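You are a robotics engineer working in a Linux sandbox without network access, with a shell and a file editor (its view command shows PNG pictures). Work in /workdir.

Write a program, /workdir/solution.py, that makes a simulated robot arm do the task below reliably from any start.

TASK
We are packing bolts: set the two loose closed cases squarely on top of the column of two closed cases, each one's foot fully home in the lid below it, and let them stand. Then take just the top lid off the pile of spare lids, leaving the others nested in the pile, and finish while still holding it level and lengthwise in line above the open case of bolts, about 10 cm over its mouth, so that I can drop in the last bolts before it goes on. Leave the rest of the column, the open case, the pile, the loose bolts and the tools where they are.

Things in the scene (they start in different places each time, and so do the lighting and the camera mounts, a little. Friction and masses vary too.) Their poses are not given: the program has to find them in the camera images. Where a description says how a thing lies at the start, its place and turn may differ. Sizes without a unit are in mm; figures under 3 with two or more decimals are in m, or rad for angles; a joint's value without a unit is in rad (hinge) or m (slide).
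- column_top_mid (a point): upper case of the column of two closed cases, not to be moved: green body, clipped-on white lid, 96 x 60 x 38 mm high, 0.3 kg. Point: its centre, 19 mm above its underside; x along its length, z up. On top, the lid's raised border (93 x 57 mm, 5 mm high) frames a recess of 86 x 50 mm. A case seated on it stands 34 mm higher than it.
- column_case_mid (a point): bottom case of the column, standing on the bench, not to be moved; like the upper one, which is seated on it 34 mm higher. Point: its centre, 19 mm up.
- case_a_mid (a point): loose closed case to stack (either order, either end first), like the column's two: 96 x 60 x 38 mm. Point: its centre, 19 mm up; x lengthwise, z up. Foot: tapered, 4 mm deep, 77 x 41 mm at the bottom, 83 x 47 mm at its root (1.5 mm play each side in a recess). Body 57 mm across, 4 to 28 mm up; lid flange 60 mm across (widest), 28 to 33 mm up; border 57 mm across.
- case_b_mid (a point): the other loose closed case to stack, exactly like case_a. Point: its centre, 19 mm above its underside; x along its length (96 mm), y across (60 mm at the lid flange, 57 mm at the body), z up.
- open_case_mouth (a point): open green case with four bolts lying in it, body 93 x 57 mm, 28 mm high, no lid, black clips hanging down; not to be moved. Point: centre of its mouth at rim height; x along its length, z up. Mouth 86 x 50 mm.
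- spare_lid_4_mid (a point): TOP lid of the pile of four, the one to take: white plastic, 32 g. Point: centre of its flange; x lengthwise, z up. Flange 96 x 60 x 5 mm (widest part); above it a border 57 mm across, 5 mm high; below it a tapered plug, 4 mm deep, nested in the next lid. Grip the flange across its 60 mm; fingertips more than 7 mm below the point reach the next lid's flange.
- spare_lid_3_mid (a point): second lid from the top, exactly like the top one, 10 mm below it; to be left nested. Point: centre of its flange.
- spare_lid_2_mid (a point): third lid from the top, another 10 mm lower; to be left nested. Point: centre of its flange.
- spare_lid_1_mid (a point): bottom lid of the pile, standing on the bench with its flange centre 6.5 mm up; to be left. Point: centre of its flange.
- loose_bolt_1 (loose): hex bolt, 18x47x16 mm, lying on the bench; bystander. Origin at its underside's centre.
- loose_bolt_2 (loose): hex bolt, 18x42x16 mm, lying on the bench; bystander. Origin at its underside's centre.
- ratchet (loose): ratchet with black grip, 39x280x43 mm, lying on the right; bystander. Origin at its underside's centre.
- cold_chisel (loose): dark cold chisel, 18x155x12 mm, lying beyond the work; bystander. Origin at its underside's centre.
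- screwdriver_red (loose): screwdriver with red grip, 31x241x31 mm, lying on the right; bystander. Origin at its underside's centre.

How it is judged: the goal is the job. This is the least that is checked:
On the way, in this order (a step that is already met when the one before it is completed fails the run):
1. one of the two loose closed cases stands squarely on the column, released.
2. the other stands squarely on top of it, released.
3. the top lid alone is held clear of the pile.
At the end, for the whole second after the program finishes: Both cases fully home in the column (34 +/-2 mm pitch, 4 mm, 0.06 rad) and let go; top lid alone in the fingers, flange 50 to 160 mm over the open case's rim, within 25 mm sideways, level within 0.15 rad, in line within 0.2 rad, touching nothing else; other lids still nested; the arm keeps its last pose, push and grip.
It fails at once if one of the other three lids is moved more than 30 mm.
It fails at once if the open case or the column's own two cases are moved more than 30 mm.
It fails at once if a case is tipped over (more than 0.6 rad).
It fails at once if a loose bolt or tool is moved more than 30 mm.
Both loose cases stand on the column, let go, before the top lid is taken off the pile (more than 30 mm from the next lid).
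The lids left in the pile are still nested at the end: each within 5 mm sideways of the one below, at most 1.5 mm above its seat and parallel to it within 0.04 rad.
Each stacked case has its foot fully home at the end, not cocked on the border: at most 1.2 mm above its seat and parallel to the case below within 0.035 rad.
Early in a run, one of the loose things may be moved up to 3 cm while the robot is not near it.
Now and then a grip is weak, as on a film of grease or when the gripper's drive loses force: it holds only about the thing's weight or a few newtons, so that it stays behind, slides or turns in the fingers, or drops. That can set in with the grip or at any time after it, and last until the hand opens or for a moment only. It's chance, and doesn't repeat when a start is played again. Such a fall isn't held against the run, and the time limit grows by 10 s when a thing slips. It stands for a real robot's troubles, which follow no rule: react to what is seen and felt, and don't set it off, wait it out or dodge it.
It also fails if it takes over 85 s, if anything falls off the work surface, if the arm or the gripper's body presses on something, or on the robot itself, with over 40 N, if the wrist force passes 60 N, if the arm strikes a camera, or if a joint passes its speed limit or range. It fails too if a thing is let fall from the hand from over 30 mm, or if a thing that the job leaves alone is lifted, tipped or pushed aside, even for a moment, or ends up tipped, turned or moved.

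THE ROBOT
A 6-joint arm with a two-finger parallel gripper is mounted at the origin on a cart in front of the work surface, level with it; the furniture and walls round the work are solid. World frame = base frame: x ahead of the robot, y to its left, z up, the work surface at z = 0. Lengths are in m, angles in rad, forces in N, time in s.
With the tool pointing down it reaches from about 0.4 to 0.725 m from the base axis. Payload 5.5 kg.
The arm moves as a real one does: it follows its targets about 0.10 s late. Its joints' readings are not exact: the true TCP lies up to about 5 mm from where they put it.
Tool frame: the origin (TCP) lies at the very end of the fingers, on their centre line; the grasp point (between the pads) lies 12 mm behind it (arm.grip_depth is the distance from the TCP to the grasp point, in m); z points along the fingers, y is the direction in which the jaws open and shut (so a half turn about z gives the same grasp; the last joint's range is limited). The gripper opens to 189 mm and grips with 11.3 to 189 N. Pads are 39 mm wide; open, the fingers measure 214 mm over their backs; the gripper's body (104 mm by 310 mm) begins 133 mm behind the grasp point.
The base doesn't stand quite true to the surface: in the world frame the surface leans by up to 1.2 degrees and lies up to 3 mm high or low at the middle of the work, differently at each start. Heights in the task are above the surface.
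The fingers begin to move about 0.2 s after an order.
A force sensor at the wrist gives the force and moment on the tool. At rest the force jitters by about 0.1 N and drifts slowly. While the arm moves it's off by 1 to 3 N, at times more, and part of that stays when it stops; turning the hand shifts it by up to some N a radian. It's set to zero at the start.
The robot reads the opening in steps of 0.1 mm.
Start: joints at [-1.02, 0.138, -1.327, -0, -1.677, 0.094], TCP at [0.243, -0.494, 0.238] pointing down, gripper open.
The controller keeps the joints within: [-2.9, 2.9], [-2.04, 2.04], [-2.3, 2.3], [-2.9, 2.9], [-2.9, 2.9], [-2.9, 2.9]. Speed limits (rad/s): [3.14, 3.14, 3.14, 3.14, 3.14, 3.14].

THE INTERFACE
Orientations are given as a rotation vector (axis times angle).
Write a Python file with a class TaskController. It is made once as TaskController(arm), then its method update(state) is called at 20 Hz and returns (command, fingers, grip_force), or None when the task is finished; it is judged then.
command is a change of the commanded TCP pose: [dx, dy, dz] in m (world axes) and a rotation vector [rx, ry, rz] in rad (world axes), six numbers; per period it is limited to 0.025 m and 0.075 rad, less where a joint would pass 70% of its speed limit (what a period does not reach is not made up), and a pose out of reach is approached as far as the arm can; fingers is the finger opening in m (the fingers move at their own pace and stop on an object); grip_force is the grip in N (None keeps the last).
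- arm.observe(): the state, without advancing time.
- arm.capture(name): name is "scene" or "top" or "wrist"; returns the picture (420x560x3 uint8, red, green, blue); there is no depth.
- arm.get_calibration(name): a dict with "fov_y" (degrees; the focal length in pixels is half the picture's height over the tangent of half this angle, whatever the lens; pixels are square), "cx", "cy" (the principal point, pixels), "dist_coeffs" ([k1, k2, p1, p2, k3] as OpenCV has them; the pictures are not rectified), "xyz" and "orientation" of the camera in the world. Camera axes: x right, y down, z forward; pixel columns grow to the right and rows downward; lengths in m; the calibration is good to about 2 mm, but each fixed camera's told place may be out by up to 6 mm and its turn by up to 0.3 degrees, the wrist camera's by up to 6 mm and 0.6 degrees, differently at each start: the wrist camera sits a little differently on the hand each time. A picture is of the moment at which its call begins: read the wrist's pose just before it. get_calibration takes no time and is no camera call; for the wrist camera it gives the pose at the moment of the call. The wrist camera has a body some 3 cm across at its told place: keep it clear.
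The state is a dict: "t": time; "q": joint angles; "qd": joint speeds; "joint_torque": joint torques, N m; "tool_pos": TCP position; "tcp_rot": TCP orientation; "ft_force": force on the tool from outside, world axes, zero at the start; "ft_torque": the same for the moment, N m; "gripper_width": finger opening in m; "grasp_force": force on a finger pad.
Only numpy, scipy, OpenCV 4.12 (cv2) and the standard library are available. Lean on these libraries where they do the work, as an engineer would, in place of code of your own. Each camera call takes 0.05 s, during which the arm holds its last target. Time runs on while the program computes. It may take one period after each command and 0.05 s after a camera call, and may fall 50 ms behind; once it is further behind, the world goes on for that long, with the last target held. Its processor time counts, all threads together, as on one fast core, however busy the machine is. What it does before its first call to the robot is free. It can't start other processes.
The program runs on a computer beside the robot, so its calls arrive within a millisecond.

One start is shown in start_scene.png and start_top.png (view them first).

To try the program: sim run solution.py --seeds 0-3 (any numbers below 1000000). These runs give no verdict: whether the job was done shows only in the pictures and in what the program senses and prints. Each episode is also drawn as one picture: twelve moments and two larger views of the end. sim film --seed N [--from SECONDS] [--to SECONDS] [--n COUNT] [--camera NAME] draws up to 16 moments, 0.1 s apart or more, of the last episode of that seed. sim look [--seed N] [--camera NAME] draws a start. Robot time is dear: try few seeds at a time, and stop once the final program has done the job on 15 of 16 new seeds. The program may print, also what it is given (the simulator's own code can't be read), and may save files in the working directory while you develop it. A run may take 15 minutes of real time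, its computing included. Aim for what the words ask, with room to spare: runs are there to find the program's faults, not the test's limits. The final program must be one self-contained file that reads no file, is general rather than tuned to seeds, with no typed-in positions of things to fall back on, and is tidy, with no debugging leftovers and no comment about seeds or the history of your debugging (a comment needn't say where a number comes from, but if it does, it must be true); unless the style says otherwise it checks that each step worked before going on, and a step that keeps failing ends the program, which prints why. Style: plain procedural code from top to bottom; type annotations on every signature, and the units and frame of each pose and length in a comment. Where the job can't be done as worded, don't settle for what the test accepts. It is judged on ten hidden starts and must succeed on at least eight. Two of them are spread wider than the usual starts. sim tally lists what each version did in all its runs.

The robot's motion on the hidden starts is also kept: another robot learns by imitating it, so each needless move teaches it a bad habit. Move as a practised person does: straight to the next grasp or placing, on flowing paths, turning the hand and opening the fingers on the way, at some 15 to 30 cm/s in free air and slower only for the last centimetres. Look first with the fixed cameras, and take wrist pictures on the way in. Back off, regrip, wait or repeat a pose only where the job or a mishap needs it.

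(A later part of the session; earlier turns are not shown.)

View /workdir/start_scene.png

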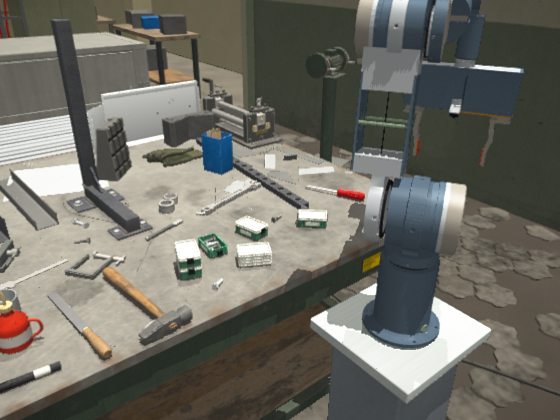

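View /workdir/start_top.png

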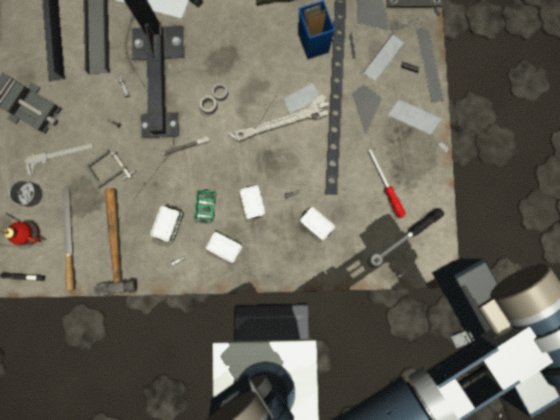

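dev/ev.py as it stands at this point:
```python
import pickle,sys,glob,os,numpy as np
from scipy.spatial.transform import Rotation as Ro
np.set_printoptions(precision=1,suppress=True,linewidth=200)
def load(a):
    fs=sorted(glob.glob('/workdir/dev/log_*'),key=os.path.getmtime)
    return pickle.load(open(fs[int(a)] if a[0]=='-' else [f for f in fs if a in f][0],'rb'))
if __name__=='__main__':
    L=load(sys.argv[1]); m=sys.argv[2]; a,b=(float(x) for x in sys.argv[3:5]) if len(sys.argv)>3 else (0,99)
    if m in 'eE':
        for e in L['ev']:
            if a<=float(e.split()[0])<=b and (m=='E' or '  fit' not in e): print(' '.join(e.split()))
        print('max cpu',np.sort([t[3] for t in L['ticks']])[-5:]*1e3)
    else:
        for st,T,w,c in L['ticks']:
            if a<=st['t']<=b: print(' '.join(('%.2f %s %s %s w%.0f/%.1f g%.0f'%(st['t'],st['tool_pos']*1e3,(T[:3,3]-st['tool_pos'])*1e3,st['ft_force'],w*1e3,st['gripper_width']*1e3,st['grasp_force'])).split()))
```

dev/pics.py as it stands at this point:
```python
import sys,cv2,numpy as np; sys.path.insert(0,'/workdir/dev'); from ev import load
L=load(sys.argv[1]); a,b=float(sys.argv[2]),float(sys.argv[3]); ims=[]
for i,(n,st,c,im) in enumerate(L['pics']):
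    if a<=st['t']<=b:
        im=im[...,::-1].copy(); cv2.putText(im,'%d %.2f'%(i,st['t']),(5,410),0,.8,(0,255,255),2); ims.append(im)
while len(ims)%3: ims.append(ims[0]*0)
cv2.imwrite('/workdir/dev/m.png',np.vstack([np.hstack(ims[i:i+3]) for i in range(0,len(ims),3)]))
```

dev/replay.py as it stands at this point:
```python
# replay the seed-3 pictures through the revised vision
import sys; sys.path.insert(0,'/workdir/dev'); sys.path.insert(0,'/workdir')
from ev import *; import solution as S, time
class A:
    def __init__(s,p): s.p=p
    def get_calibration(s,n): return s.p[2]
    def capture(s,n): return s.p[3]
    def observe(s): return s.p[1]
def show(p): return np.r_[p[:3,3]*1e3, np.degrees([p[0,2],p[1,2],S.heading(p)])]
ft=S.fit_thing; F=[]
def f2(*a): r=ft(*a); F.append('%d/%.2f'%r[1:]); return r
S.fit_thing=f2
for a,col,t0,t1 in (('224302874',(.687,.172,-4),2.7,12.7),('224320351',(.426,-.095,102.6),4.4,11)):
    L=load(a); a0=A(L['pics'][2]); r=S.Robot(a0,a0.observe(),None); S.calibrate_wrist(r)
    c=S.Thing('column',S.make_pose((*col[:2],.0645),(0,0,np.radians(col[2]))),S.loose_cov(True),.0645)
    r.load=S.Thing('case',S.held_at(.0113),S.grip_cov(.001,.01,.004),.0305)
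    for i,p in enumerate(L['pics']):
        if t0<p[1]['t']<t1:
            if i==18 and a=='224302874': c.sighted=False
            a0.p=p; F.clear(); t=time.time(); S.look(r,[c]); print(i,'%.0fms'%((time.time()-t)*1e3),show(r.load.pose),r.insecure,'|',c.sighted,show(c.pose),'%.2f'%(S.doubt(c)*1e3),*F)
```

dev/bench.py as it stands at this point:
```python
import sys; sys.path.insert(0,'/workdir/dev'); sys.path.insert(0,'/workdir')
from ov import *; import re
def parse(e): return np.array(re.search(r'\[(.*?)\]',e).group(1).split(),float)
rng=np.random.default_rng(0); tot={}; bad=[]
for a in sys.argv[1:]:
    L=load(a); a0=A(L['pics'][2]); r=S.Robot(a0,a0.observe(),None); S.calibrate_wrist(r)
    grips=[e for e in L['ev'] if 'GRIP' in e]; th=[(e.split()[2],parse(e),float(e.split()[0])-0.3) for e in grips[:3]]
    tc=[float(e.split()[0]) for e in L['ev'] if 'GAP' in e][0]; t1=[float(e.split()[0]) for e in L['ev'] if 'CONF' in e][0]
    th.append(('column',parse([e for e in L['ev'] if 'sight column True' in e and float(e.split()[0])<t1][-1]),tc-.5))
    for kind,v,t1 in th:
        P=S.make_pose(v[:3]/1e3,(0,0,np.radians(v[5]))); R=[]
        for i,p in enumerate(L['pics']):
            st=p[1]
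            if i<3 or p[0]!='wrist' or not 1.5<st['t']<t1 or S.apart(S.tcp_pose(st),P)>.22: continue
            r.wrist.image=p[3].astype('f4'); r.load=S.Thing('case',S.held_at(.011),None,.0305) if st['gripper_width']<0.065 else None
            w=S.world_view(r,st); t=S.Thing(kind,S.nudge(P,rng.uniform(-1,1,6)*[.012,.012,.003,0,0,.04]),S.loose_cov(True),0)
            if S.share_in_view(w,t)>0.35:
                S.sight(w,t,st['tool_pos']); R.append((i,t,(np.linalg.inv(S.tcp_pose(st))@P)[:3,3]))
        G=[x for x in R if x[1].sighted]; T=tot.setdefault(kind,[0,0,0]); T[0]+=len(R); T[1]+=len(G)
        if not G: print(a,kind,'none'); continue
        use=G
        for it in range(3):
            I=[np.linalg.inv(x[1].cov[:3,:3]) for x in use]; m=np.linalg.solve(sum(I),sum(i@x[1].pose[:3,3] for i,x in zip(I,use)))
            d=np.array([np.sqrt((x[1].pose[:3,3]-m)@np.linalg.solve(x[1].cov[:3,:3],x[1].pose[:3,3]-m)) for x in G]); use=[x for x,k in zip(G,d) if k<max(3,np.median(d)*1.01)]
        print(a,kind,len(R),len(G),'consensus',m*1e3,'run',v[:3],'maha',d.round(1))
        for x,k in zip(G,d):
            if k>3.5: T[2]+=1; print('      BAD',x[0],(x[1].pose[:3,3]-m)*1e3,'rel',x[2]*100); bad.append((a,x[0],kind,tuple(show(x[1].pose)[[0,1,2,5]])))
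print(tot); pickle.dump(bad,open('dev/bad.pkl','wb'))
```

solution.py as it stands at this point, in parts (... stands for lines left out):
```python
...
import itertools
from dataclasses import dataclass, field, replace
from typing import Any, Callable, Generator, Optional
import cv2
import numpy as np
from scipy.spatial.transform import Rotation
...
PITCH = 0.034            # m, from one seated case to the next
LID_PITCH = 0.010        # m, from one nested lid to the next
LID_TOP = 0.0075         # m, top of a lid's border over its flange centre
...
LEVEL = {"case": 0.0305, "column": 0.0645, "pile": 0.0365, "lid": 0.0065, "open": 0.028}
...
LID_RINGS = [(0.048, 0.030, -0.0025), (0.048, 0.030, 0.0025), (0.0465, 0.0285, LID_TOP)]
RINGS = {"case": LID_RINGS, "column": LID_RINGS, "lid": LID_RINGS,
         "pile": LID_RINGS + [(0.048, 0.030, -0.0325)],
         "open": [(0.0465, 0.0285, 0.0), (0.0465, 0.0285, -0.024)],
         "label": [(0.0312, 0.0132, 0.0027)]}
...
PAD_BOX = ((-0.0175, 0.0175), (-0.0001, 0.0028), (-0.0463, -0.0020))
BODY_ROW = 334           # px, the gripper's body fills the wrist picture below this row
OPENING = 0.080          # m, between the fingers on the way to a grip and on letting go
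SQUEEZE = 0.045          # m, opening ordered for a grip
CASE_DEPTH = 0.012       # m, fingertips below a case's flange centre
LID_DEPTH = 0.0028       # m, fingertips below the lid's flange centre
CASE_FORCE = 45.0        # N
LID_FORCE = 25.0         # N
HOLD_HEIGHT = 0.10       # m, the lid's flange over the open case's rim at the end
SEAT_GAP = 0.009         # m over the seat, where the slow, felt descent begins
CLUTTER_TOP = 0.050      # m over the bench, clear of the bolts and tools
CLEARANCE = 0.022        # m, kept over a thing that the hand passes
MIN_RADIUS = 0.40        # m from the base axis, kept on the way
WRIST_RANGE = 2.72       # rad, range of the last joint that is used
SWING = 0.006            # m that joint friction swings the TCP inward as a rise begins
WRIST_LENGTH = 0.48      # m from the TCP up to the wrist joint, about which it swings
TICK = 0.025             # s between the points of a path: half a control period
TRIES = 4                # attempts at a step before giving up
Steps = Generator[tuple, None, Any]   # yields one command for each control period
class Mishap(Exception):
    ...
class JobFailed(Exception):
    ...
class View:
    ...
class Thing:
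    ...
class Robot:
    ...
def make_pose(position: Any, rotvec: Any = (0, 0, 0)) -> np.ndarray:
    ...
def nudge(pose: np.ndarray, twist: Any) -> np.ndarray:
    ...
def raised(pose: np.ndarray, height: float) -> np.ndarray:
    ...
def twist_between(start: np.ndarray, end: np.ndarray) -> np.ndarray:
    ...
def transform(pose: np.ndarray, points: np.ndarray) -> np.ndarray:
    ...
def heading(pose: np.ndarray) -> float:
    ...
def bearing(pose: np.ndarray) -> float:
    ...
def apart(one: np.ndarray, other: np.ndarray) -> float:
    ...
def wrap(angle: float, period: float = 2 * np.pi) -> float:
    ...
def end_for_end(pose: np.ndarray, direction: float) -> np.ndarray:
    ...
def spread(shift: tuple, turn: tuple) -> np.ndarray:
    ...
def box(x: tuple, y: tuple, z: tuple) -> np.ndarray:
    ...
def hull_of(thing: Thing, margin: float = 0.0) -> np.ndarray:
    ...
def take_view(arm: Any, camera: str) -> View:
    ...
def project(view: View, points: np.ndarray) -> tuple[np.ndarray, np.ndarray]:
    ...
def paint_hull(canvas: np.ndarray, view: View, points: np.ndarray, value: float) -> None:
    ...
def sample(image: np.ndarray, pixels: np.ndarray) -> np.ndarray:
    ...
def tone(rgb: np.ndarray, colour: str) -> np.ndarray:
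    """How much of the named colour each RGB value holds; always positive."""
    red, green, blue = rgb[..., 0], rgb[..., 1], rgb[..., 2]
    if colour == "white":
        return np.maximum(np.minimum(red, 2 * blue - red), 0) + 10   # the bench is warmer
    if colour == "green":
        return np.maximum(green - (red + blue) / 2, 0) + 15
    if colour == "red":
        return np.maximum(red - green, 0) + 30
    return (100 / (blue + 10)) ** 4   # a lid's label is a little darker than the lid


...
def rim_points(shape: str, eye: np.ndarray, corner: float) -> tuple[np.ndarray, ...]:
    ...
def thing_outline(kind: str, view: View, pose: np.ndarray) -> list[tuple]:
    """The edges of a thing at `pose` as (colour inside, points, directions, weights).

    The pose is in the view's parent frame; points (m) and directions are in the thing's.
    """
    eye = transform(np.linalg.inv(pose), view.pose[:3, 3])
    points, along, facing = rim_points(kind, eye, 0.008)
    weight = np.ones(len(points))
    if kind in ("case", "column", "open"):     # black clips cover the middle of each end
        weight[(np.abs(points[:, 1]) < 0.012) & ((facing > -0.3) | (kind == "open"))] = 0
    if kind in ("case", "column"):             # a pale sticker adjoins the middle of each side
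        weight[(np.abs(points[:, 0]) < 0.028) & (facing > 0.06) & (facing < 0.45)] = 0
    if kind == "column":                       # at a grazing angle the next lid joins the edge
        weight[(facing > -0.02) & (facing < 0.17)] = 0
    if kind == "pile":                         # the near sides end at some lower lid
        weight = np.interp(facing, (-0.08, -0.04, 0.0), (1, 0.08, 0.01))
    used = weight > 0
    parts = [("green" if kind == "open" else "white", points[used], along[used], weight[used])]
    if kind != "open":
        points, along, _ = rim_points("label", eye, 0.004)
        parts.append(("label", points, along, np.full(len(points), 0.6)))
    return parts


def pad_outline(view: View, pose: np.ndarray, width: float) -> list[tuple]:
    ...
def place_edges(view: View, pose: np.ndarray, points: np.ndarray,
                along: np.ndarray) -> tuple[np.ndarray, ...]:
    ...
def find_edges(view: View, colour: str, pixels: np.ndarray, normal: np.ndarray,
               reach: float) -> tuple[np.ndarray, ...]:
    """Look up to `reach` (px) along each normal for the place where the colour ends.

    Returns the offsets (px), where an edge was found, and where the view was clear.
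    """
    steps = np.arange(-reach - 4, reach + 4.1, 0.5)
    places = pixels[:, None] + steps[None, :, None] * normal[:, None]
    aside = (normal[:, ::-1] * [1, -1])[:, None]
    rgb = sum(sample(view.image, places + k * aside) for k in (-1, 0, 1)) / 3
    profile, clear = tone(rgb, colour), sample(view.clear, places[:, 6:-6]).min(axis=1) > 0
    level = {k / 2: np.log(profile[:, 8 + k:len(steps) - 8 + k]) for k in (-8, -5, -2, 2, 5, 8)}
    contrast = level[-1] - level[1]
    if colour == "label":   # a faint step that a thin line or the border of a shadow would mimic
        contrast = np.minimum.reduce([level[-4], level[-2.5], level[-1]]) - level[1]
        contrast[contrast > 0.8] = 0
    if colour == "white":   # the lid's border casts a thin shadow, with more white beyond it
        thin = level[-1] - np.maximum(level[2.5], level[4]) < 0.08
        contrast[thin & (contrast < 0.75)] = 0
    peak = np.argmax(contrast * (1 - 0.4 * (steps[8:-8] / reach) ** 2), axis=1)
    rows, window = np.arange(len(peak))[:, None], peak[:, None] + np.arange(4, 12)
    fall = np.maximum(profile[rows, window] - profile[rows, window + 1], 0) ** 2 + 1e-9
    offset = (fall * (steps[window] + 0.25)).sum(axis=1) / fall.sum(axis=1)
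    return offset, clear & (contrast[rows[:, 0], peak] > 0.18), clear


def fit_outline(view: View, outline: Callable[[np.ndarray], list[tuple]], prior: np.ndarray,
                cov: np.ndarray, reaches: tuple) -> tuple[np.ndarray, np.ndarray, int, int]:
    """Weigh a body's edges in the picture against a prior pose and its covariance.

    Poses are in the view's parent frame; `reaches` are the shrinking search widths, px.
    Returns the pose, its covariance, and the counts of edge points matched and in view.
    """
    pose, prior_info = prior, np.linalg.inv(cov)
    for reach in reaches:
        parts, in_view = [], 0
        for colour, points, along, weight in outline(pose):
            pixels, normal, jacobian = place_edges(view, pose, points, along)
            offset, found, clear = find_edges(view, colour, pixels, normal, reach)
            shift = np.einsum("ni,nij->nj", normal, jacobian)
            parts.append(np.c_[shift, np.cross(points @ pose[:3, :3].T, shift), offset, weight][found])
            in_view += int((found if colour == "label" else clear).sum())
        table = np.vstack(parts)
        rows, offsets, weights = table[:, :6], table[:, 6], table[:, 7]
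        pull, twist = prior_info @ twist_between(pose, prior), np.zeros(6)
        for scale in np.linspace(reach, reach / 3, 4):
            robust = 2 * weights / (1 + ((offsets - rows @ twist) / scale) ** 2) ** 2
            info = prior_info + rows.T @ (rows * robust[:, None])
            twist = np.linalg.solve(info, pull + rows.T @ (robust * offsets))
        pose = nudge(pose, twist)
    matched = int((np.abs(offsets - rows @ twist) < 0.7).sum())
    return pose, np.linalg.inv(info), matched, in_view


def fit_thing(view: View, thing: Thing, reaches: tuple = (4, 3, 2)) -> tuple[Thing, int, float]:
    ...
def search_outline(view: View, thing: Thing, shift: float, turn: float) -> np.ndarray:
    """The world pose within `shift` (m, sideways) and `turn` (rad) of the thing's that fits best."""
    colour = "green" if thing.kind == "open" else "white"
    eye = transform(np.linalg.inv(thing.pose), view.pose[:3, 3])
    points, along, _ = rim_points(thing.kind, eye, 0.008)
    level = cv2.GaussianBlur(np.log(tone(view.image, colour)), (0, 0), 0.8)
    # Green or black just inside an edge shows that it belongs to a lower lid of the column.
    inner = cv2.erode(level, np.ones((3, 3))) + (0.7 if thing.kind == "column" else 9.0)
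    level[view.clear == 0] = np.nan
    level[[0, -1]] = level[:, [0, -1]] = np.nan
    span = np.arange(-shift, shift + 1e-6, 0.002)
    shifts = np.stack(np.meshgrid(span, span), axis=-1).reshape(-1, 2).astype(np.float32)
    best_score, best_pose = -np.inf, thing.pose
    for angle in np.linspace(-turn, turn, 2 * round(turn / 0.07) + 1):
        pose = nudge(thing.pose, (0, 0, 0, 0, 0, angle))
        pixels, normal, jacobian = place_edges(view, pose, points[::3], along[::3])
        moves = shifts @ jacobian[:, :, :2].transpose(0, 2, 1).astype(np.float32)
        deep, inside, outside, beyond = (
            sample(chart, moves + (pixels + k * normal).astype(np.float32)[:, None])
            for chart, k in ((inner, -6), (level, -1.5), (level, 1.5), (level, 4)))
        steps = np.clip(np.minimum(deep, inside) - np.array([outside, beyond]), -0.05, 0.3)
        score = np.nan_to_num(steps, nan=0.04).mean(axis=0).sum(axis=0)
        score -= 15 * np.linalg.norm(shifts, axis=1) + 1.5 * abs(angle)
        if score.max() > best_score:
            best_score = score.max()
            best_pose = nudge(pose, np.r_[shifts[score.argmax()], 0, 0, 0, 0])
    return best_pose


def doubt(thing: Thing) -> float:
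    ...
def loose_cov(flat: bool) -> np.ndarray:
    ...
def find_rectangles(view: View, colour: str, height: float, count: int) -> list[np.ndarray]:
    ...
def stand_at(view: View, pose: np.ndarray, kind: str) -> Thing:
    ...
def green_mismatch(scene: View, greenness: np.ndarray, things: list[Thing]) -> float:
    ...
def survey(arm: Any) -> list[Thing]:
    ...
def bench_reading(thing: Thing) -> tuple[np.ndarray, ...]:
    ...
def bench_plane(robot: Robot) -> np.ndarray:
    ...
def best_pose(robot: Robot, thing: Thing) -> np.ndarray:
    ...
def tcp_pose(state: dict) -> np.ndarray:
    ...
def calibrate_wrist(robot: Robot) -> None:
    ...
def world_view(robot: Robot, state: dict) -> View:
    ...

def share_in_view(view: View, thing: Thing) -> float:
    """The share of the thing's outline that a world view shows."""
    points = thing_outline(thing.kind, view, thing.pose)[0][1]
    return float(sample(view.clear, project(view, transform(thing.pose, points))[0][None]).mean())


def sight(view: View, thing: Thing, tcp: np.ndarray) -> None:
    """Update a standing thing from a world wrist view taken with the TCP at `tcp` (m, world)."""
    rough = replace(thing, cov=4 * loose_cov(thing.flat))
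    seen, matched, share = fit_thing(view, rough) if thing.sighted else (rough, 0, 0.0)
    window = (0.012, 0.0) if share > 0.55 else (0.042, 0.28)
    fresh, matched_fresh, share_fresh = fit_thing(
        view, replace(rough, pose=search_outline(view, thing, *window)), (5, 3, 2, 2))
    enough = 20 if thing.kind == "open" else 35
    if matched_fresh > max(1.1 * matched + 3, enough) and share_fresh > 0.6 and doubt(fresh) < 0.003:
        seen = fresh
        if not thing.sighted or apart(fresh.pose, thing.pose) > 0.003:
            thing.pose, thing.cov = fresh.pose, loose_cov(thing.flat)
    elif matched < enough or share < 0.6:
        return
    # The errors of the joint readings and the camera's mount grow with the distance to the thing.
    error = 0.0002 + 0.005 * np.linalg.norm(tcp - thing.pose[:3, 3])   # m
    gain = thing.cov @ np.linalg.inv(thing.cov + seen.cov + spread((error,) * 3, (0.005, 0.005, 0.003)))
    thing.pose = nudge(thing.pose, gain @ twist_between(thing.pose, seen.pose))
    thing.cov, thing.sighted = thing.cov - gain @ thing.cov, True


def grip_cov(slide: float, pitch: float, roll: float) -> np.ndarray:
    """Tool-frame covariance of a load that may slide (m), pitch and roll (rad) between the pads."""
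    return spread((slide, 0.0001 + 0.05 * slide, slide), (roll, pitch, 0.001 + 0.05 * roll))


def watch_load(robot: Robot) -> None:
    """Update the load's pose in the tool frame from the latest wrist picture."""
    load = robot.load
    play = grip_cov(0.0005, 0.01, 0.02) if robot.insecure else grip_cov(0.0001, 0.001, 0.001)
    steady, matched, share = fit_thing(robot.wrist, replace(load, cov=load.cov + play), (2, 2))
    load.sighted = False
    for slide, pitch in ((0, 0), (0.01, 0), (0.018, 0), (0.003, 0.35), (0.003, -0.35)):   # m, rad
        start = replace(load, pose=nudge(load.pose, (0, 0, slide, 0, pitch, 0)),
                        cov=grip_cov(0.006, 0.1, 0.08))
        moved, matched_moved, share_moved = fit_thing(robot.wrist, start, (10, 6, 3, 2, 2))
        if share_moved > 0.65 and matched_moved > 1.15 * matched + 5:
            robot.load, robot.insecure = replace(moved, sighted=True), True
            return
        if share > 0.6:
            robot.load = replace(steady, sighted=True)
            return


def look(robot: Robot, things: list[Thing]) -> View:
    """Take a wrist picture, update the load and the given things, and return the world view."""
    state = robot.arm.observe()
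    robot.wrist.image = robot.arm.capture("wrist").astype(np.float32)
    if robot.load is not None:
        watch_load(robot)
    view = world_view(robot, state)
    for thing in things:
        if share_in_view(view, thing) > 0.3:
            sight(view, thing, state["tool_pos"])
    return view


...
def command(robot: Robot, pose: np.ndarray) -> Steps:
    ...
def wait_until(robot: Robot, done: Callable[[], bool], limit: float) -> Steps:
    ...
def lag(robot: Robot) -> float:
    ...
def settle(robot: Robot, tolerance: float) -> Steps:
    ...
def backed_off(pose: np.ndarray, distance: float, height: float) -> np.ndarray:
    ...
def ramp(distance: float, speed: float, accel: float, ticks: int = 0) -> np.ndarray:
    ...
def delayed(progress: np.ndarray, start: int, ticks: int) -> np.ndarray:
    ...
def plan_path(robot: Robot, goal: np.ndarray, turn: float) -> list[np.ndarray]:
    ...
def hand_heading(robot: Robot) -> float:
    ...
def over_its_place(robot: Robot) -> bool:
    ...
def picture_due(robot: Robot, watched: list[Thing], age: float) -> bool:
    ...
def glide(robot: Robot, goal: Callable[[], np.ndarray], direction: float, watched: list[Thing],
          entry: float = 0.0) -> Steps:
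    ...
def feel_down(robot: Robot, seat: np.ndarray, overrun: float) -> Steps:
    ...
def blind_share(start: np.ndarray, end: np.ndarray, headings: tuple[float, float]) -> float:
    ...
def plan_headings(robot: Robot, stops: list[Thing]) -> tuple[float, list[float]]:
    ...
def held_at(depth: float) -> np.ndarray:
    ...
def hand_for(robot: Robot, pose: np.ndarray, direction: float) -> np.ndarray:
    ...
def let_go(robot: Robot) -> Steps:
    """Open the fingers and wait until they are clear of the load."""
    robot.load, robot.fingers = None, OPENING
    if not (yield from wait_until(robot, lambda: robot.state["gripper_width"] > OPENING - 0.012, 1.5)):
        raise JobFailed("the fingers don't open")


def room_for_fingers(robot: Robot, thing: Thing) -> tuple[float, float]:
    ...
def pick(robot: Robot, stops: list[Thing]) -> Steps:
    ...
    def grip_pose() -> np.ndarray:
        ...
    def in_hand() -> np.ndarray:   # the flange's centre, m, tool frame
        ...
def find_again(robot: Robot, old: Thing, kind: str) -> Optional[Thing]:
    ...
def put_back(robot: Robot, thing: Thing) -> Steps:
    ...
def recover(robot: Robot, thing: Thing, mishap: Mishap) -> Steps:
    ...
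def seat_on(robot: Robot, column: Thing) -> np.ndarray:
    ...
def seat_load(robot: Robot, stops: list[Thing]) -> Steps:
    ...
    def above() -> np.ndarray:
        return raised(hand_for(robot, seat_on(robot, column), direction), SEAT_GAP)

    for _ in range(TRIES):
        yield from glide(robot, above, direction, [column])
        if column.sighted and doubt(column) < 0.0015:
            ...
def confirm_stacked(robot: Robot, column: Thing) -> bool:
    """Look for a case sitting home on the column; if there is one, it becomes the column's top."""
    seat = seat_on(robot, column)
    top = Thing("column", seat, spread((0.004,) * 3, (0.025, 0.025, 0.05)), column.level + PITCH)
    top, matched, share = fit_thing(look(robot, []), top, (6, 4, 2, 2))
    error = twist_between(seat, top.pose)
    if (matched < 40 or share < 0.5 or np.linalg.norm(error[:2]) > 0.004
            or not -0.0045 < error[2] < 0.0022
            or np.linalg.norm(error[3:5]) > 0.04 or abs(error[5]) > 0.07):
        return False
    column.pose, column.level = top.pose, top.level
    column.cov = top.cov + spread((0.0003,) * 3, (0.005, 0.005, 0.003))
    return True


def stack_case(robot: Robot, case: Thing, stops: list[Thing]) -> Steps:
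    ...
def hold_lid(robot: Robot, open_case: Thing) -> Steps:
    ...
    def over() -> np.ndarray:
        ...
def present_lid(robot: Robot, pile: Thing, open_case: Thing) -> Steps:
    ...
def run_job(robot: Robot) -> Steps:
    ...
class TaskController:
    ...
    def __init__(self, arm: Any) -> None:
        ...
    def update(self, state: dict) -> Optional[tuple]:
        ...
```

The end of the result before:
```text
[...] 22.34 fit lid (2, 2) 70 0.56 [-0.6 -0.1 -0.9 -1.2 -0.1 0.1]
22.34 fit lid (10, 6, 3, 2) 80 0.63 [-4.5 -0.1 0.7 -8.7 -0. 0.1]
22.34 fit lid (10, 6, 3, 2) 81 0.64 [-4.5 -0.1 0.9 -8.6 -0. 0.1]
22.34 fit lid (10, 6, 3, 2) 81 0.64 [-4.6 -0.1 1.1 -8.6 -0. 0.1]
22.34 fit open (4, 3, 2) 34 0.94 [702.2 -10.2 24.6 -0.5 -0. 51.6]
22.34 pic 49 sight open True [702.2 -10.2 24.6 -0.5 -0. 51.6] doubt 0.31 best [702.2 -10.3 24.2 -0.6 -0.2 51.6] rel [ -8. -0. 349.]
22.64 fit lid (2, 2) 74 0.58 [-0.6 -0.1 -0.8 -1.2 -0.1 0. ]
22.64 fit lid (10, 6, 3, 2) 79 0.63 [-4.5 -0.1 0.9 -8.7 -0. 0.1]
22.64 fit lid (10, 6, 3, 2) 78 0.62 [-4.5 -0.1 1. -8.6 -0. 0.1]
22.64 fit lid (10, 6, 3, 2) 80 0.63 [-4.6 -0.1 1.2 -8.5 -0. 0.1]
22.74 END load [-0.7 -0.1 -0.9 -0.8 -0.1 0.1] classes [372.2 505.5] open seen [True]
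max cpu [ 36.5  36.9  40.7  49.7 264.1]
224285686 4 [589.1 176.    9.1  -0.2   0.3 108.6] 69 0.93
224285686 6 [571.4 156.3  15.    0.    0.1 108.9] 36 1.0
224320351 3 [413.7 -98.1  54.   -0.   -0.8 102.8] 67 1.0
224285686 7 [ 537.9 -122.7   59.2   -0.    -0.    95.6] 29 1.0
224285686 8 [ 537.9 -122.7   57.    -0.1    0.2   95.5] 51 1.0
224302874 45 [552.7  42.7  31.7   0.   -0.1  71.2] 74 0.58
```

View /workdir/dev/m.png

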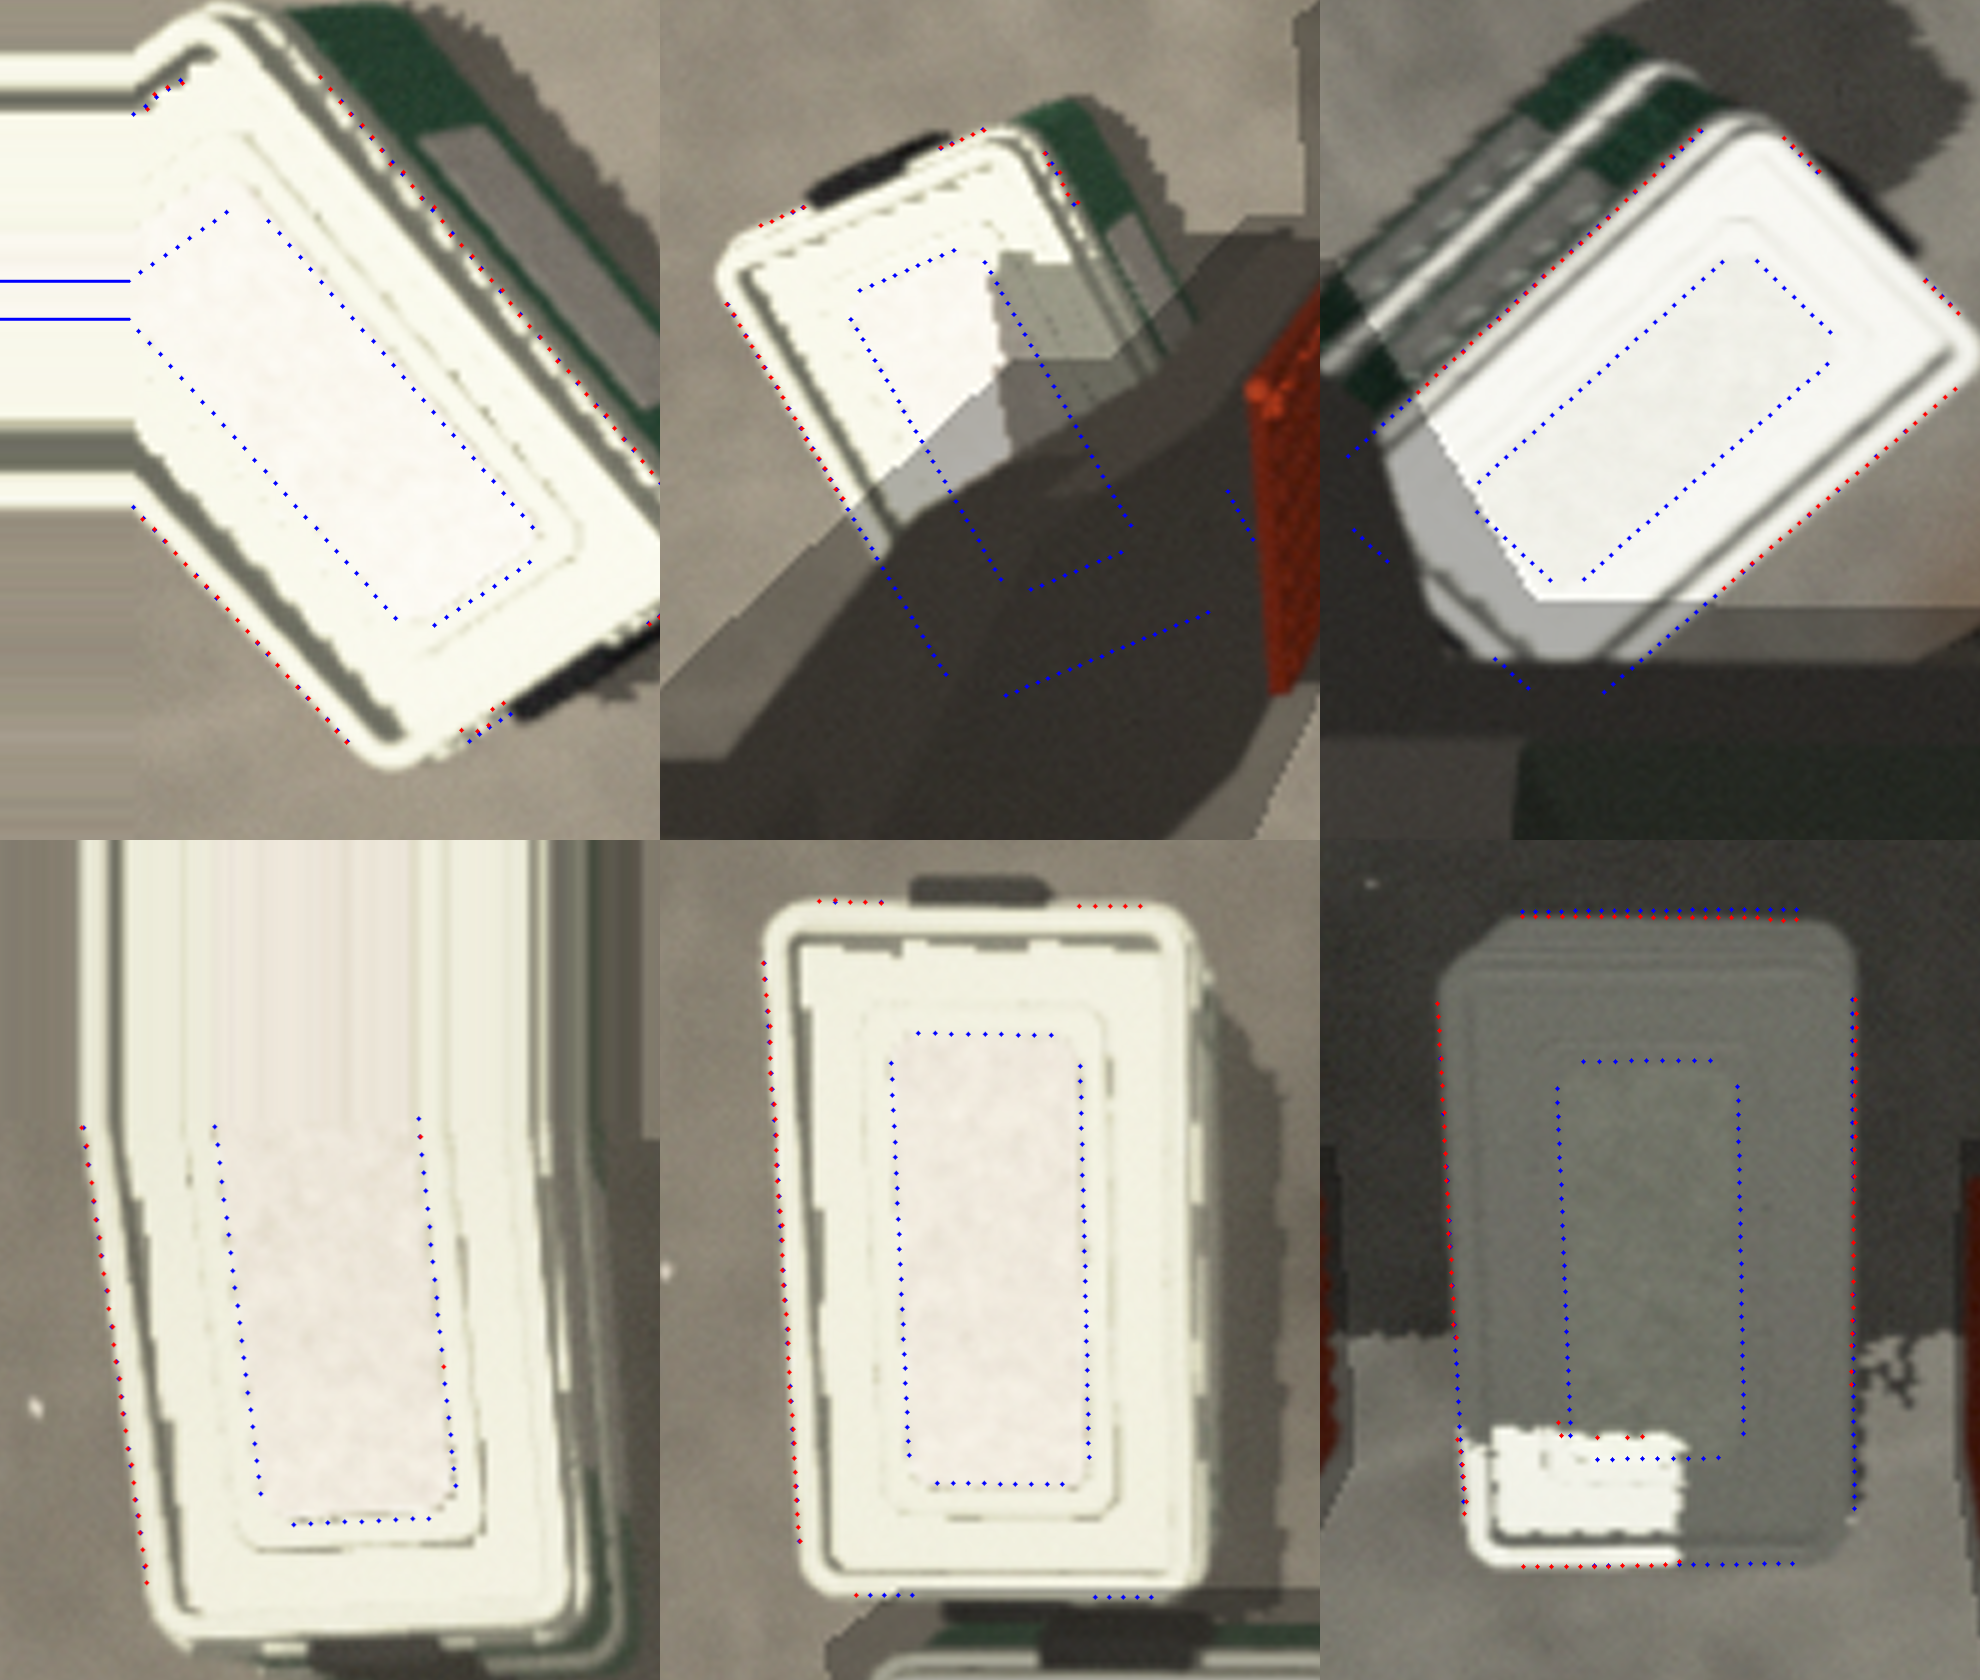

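```bash
cd /workdir; python3 dev/ev.py 224285686 E 6.5 7.8; python3 dev/ev.py 224285686 t 7.1 7.7; sim film --seed 1 --from 7.2 --to 8.6 --n 4 --camera wrist; python3 dev/pics.py 224285686 6.3 13.4
```

View /workdir/dev/m.png

```text
7.39 GAP 0.73 lat [ 0.4 -0.4] load [ -0.2 -0.2 -11.1 -0.4 0.1 0.1]
7.69 fit column (6, 4, 2, 2) 103 0.94 [ 537. -118.4 94.7 0.5 0.9 95.8]
7.69 CONFIRM True [ 0.3 -1.1 1.3 -1.1 0.3 -0. ]
max cpu [ 29.8  30.3  31.3  33.6 265.8]
7.14 [ 536.7 -117.8 84.7] [-0.3 0.3 -2. ] [-0.5 -2.2 -0. ] w45/59.6 g45
7.19 [ 536.7 -117.8 84.2] [-0.3 0.4 -2. ] [-0.9 -2.1 -0. ] w45/59.6 g45
7.24 [ 536.7 -117.8 83.7] [-0.3 0.4 -2. ] [-0.5 -2.2 -0.3] w45/59.6 g45
7.29 [ 536.6 -117.8 83.2] [-0.2 0.4 -1.9] [-0.6 -2.3 1.1] w45/59.6 g45
7.34 [ 536.7 -117.8 83. ] [-0.3 0.4 -0.5] [-1.9 -2.9 9.2] w45/59.6 g45
7.39 [ 536.8 -117.8 82.9] [-0.4 0.4 -0.4] [-2.6 -3.9 11.9] w80/59.6 g45
7.44 [ 536.8 -117.9 82.9] [-0.4 0.4 -0.4] [-2.7 -4. 11.8] w80/59.6 g45
7.49 [ 536.8 -117.9 82.9] [-0.4 0.4 -0.4] [-2.5 -3.9 11.5] w80/59.6 g45
7.54 [ 536.8 -117.8 82.9] [-0.4 0.4 -0.4] [-2.6 -4. 11.6] w80/59.6 g45
7.59 [ 536.8 -117.8 82.9] [-0.4 0.4 -0.4] [-2.6 -4. 11.6] w80/59.6 g45
7.64 [ 536.8 -117.8 82.9] [-0.4 0.4 -0.4] [ 0.2 -2.3 2.2] w80/66.1 g0
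7.69 [ 536.8 -117.8 82.9] [-0.4 0.4 0. ] [-0. -0.7 1.3] w80/74.9 g0
picture: /workdir/pics/part_0_1.png
```

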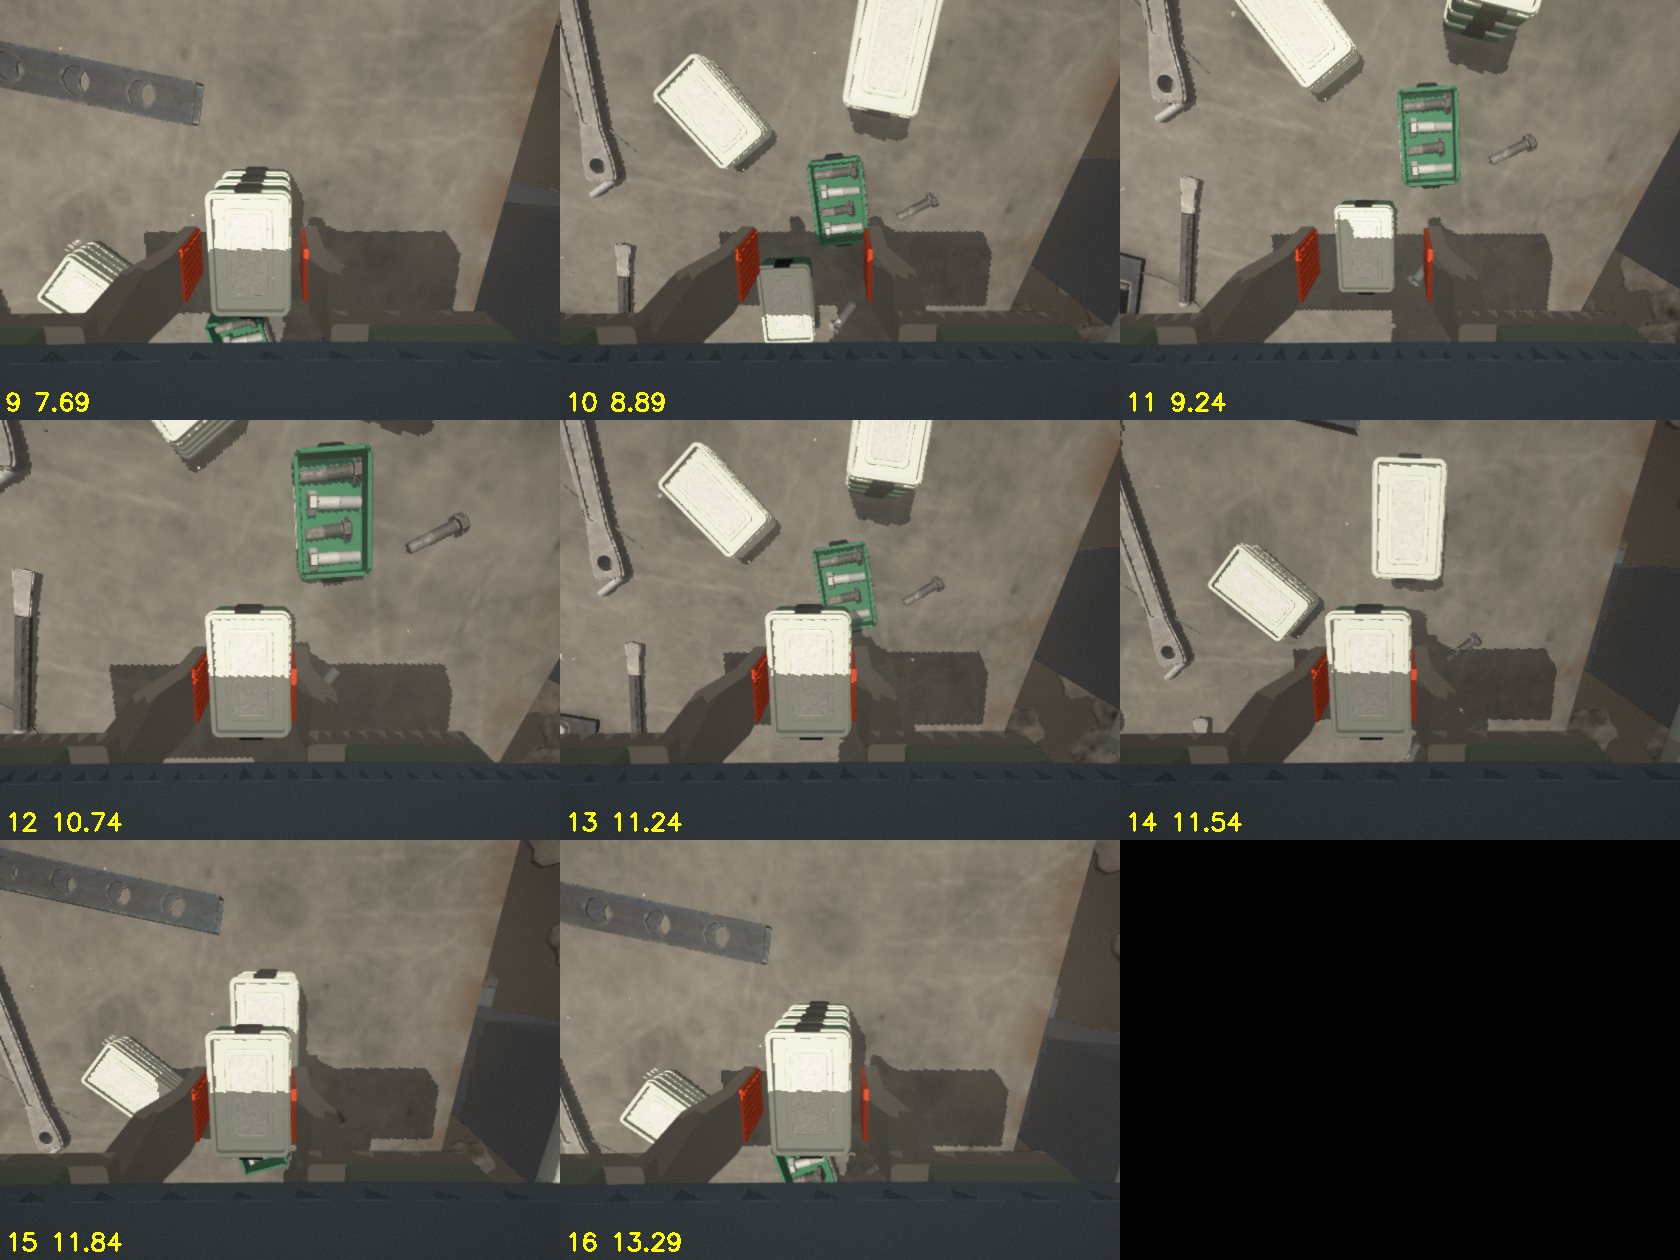

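```bash
cd /workdir; cat > dev/edit4.py <<'E'
s=open('solution.py').read()
def rep(a,b):
    global s
    assert s.count(a)==1,a
    s=s.replace(a,b)
def block(start,end,new):
    global s
    a=s.index(start); b=s.index(end,a); s=s[:a]+new+s[b:]
rep('''    if colour == "red":''','''    if colour == "not green":
        return np.clip(60 + red - green, 5, 60)
    if colour == "red":''')
rep('''    return (100 / (blue + 10)) ** 4   # a lid's label is a little darker than the lid''',
'''    return (100 * (green + 10) / (blue + 10) ** 2) ** 4   # a label: darker or yellower than its lid''')
rep('contrast[contrast > 0.8] = 0','contrast[contrast > 1.1] = 0')
block('''    weight = np.ones(len(points))
''','''    if kind != "open":
        points, along, _''','''    weight, over_green = np.ones(len(points)), np.zeros(len(points), bool)
    if kind in ("case", "column", "open"):   # black clips cover the middle of each end
        weight[(np.abs(points[:, 1]) < 0.012) & ((facing > -0.3) | (kind == "open"))] = 0
    if kind in ("case", "column"):           # a side that faces the eye shows the body below,
        over_green = facing > 0.15           # except at the pale sticker in its middle
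        weight[(np.abs(points[:, 0]) < 0.028) & (facing > 0.06)] = 0
    if kind == "column":                     # at a grazing angle the next lid joins the edge
        weight[(facing > -0.02) & ~over_green] = 0
    if kind == "pile":                       # the near sides end at some lower lid
        weight = np.interp(facing, (-0.08, -0.04, 0.0), (1, 0.08, 0.01))
    groups = (("green" if kind == "open" else "white", ~over_green), ("not green", over_green))
    parts = [(colour, points[used], along[used], weight[used])
             for colour, group in groups if (used := group & (weight > 0)).any()]
''')
rep('''            in_view += int((found if colour == "label" else clear).sum())
''','''            in_view += found.sum() + (0 if colour == "label" else (clear & ~found).sum() / 2)
''')
rep('''    Returns the pose, its covariance, and the counts of edge points matched and in view.
''','''    Returns the pose, its covariance, and the counts of edge points matched and in view. A point
    without contrast, as on a shaded lid before the lit bench, counts as half in view.
''')
rep('tuple[np.ndarray, np.ndarray, int, int]','tuple[np.ndarray, np.ndarray, int, float]')
rep('''    level[view.clear == 0] = np.nan
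''','''    # More white a little outside an edge shows that it is only the shadow of the lid's border.
    outer = cv2.dilate(level, np.ones((3, 3)))
    level[view.clear == 0] = np.nan
''')
block('''        deep, inside, outside, beyond = (''','''        score = np.nan_to_num''','''        deep, inside, outside, near, far = (
            sample(chart, moves + (pixels + k * normal).astype(np.float32)[:, None])
            for chart, k in ((inner, -6), (level, -1.5), (level, 1.5), (outer, 4), (outer, 7.5)))
        steps = np.minimum(deep, inside) - np.array([outside, np.maximum(near, far)])
        steps = np.clip(steps, -0.05, 0.3)
        steps[1, np.isnan(outside)] = np.nan
''')
rep('''    points = thing_outline(thing.kind, view, thing.pose)[0][1]
''','''    points = rim_points("lid", view.pose[:3, 3] - thing.pose[:3, 3], 0.0)[0][::3]
''')
block('def sight(','def grip_cov','''def sight(view: View, thing: Thing, tcp: np.ndarray) -> None:
    """Update a standing thing from a world wrist view taken with the TCP at `tcp` (m, world)."""
    rough = replace(thing, cov=4 * loose_cov(thing.flat))
    seen, matched, share = fit_thing(view, rough) if thing.sighted else (rough, 0, 0.0)
    start = search_outline(view, thing, *((0.012, 0.0) if share > 0.65 else (0.042, 0.28)))
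    fresh, matched_fresh, share_fresh = fit_thing(view, replace(rough, pose=start), (4, 3, 2, 2))
    enough = 20 if thing.kind == "open" else 30
    if matched_fresh > max(1.1 * matched + 3, enough) and share_fresh > 0.7 and doubt(fresh) < 0.008:
        seen = fresh
        if not thing.sighted or apart(start, thing.pose) > 0.004:
            thing.pose, thing.cov = start, loose_cov(thing.flat)
    elif matched < enough or share < 0.7:
        return
    # The errors of the joint readings and the camera's mount grow with the distance to the thing.
    error = 0.0002 + 0.005 * np.linalg.norm(tcp - thing.pose[:3, 3])   # m
    noise = seen.cov + spread((error,) * 3, (0.005, 0.005, 0.003))
    surprise = twist_between(thing.pose, seen.pose)
    if surprise @ np.linalg.solve(thing.cov + noise, surprise) > 25:   # the vaguer one gives way
        vaguer = max(thing.cov, noise, key=lambda cov: np.trace(cov[:3, :3]))
        vaguer += np.outer(surprise, surprise)
    gain = thing.cov @ np.linalg.inv(thing.cov + noise)
    thing.pose = nudge(thing.pose, gain @ surprise)
    thing.cov, thing.sighted = thing.cov - gain @ thing.cov, True


''')
rep('''    for thing in things:
        if share_in_view(view, thing) > 0.3:
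''','''    for thing in things:
        if share_in_view(view, thing) > 0.3:
            if not thing.sighted:
                thing.pose = best_pose(robot, thing)
''')
rep('''    for slide, pitch in ((0, 0), (0.01, 0), (0.018, 0), (0.003, 0.35), (0.003, -0.35)):   # m, rad
        start = replace(load, pose=nudge(load.pose, (0, 0, slide, 0, pitch, 0)),
                        cov=grip_cov(0.006, 0.1, 0.08))
''','''    for along, down, pitch in ((0, 0, 0), (0, 0.01, 0), (0, 0.018, 0), (0.006, 0, 0), (-0.006, 0, 0),
                               (0, 0.003, 0.35), (0, 0.003, -0.35)):   # m, m, rad; tool frame
        start = replace(load, pose=nudge(load.pose, (along, 0, down, 0, pitch, 0)),
                        cov=grip_cov(0.006, 0.1, 0.08))
''')
rep('share_moved > 0.65 and','share_moved > 0.72 and')
rep('''        if share > 0.6:
            robot.load''','''        if share > 0.68:
            robot.load''')
rep('(0.025, 0.025, 0.05)), column.level','(0.05,) * 3), column.level')
rep('share < 0.5 or np','share < 0.6 or np')
rep('error[3:5]) > 0.04','error[3:5]) > 0.035')
rep('''> OPENING - 0.012, 1.5''','''> OPENING - 0.0015, 1.5''')
rep('''wait until they are clear of the load."""''','''wait until they are open and the load has settled."""''')
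rep('doubt(column) < 0.0015','doubt(column) < 0.0012')
open('solution.py','w').write(s)
E
python3 dev/edit4.py; sed -i 's/rng.uniform(-1,1,6)\*\[.012,.012,.003/rng.uniform(-1,1,6)*[.02,.02,.003/' dev/bench.py; python3 dev/bench.py 224060728 224285686 224320351 224302874 224292839 | tr -s ' '; python3 dev/replay.py | tr -s ' ' | awk 'NR%3==0'
```

```text
224060728 case 6 6 consensus [ 564.9 -348.8 26.4] run [ 565.4 -349.1 26.2] maha [1. 1. 0.8 0.4 0.8 1.1]
224060728 case 4 4 consensus [580.4 310.2 33.4] run [580.4 310.9 33.9] maha [0.9 1.1 0.6 0.7]
224060728 pile 9 5 consensus [454.4 294.9 38.4] run [454.5 294.5 38.6] maha [0.9 0.8 1.2 0.3 1.2]
224060728 column 4 3 consensus [641.2 -83.7 62.6] run [641.6 -82.9 63.5] maha [0.5 0.4 0.9]
224285686 case 2 2 consensus [407.9 242.2 28.4] run [407.8 242.4 28.3] maha [0.6 0.4]
224285686 case 6 6 consensus [565. 154.1 24.8] run [563.9 153.8 25.1] maha [17.7 17.6 4.4 1.4 0.8 0.5]
 BAD 3 [12.9 18.1 -2.3] rel [ -1.1 -16.5 4.6]
 BAD 4 [11.5 17.7 -0.1] rel [ 4.5 -17.5 3.4]
 BAD 5 [ 5.3 -3.1 -2.6] rel [ 4.6 -17.3 2.6]
224285686 pile 14 11 consensus [681.6 -29.3 29.9] run [681. -29. 28.4] maha [0.7 1.2 0.9 0.4 0.6 1. 0.6 1.1 0.1 0.6 0.2]
224285686 column 2 1 consensus [ 538. -122.8 56.5] run [ 537. -117.2 57.4] maha [0.]
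224320351 case 2 2 consensus [663.4 205.3 30.6] run [663. 205.3 29. ] maha [0.5 0.3]
224320351 case 9 9 consensus [630.6 -44.5 27.4] run [630.6 -44.5 26.2] maha [1.1 0.5 2.1 2.1 2. 0.6 0.8 1. 2.2]
224320351 pile 14 13 consensus [ 414.8 -248.6 30.2] run [ 415.3 -249. 30.7] maha [0.3 0.1 0.2 0.3 0.9 0.8 0.2 0.2 0.4 0.7 0.8 0.6 2.2]
224320351 column 3 3 consensus [417.9 -98.1 61.3] run [417.3 -99.2 60.1] maha [1.8 0.6 1. ]
224302874 case 1 1 consensus [ 523. -336.5 22.7] run [ 522.9 -336.9 22.4] maha [0.]
224302874 case 2 1 consensus [460.7 294.3 25. ] run [461. 293.7 24.2] maha [0.]
224302874 pile 17 12 consensus [552.2 42.6 31.6] run [555.4 48.3 33.1] maha [0.5 0.3 0.5 8.1 0.7 0.5 0.4 7.8 1.2 4.1 1.1 0.6]
 BAD 27 [-15.2 4.8 -1. ] rel [-7.9 12.4 9.7]
 BAD 31 [-14.2 5.2 0.3] rel [-8. 12.1 10. ]
 BAD 42 [-3.2 -9.6 1.7] rel [-12.5 4.8 13.1]
224302874 column 3 1 consensus [680.9 168.5 62.6] run [681.4 167.5 61.9] maha [0.]
224292839 case 2 2 consensus [539.2 -90.4 30. ] run [538.8 -90.1 28.8] maha [0.5 0.3]
224292839 case 8 5 consensus [661.6 65.2 26.1] run [662.1 64.9 26.5] maha [2.4 0.6 1.4 0.9 1.5]
224292839 pile 17 16 consensus [577.1 197.7 32.4] run [576.8 196.4 31.1] maha [1.4 2.7 2.5 2.3 1.4 1.3 0.8 1.3 1.7 1.2 1.2 1.3 0.7 1.5 0.9 2.1]
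224292839 column 4 3 consensus [469.2 38.8 62.4] run [469.5 38.6 63.4] maha [0.2 0.2 0.3]
{'case': [42, 38, 3], 'pile': [71, 57, 3], 'column': [16, 11, 0]}
8 14ms [ -0.5 -0.1 -10.9 -0. 0.1 -0. ] False | False [687. 172. 64.5 0. 0. -4. ] 10.00 98/0.88 103/0.92
11 13ms [-0.5 -0.3 -6.9 0.4 8.6 0. ] True | True [682.3 168. 63.1 -0.2 0.3 -4.3] 0.91 90/0.87 89/0.87
14 13ms [-0.5 -0.3 -6.9 -0.1 8.8 0. ] True | True [682.3 168. 63.1 -0.2 0.3 -4.3] 0.91 91/0.86 90/0.85
17 15ms [-0.6 -0.3 -6.6 0.7 8.6 -0.1] True | True [682.3 168. 63.1 -0.2 0.3 -4.3] 0.91 79/0.76 79/0.76
20 30ms [-0.6 -0.4 -6.3 1. 8.5 -0.2] True | True [680.8 168. 61.3 0.1 0.3 -4.6] 0.46 83/0.82 84/0.84 119/0.76 119/0.76
23 13ms [-0.6 -0.4 -6.3 1. 8.2 -0.3] True | True [680.8 168. 61.4 0.2 0.2 -4.6] 0.40 84/0.79 90/0.85
26 14ms [-0.6 -0.3 -6.5 0.8 7.8 -0.2] True | True [680.8 168. 61.4 0.2 0.2 -4.6] 0.40 93/0.86 94/0.87
29 30ms [-0.7 -0.4 -6.4 1. 8.8 -0.3] True | True [680.9 168. 61.2 0.2 0.3 -4.6] 0.32 84/0.76 86/0.78 126/0.76 125/0.76
32 16ms [-0.6 -0.4 -6.4 1.1 8.7 -0.2] True | True [680.9 168. 61.2 0.2 0.2 -4.7] 0.30 96/0.86 102/0.92
7 74ms [ -0.2 -0.1 -12. 0.8 0.1 0.1] False | False [426. -95. 64.5 0. 0. 102.6] 10.00 132/0.76 140/0.80 20/0.87
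10 14ms [ -0.4 -0.1 -11.6 1.3 0.1 0.1] False | True [417.7 -98.7 61.7 0.3 -0.5 102.7] 0.63 161/0.90 158/0.88
13 29ms [ -0.4 -0.2 -11.4 1.5 0.2 0.1] False | True [417.3 -97.9 60.7 0.4 -0.3 103.1] 0.39 151/0.87 146/0.84 156/0.95 155/0.94
```

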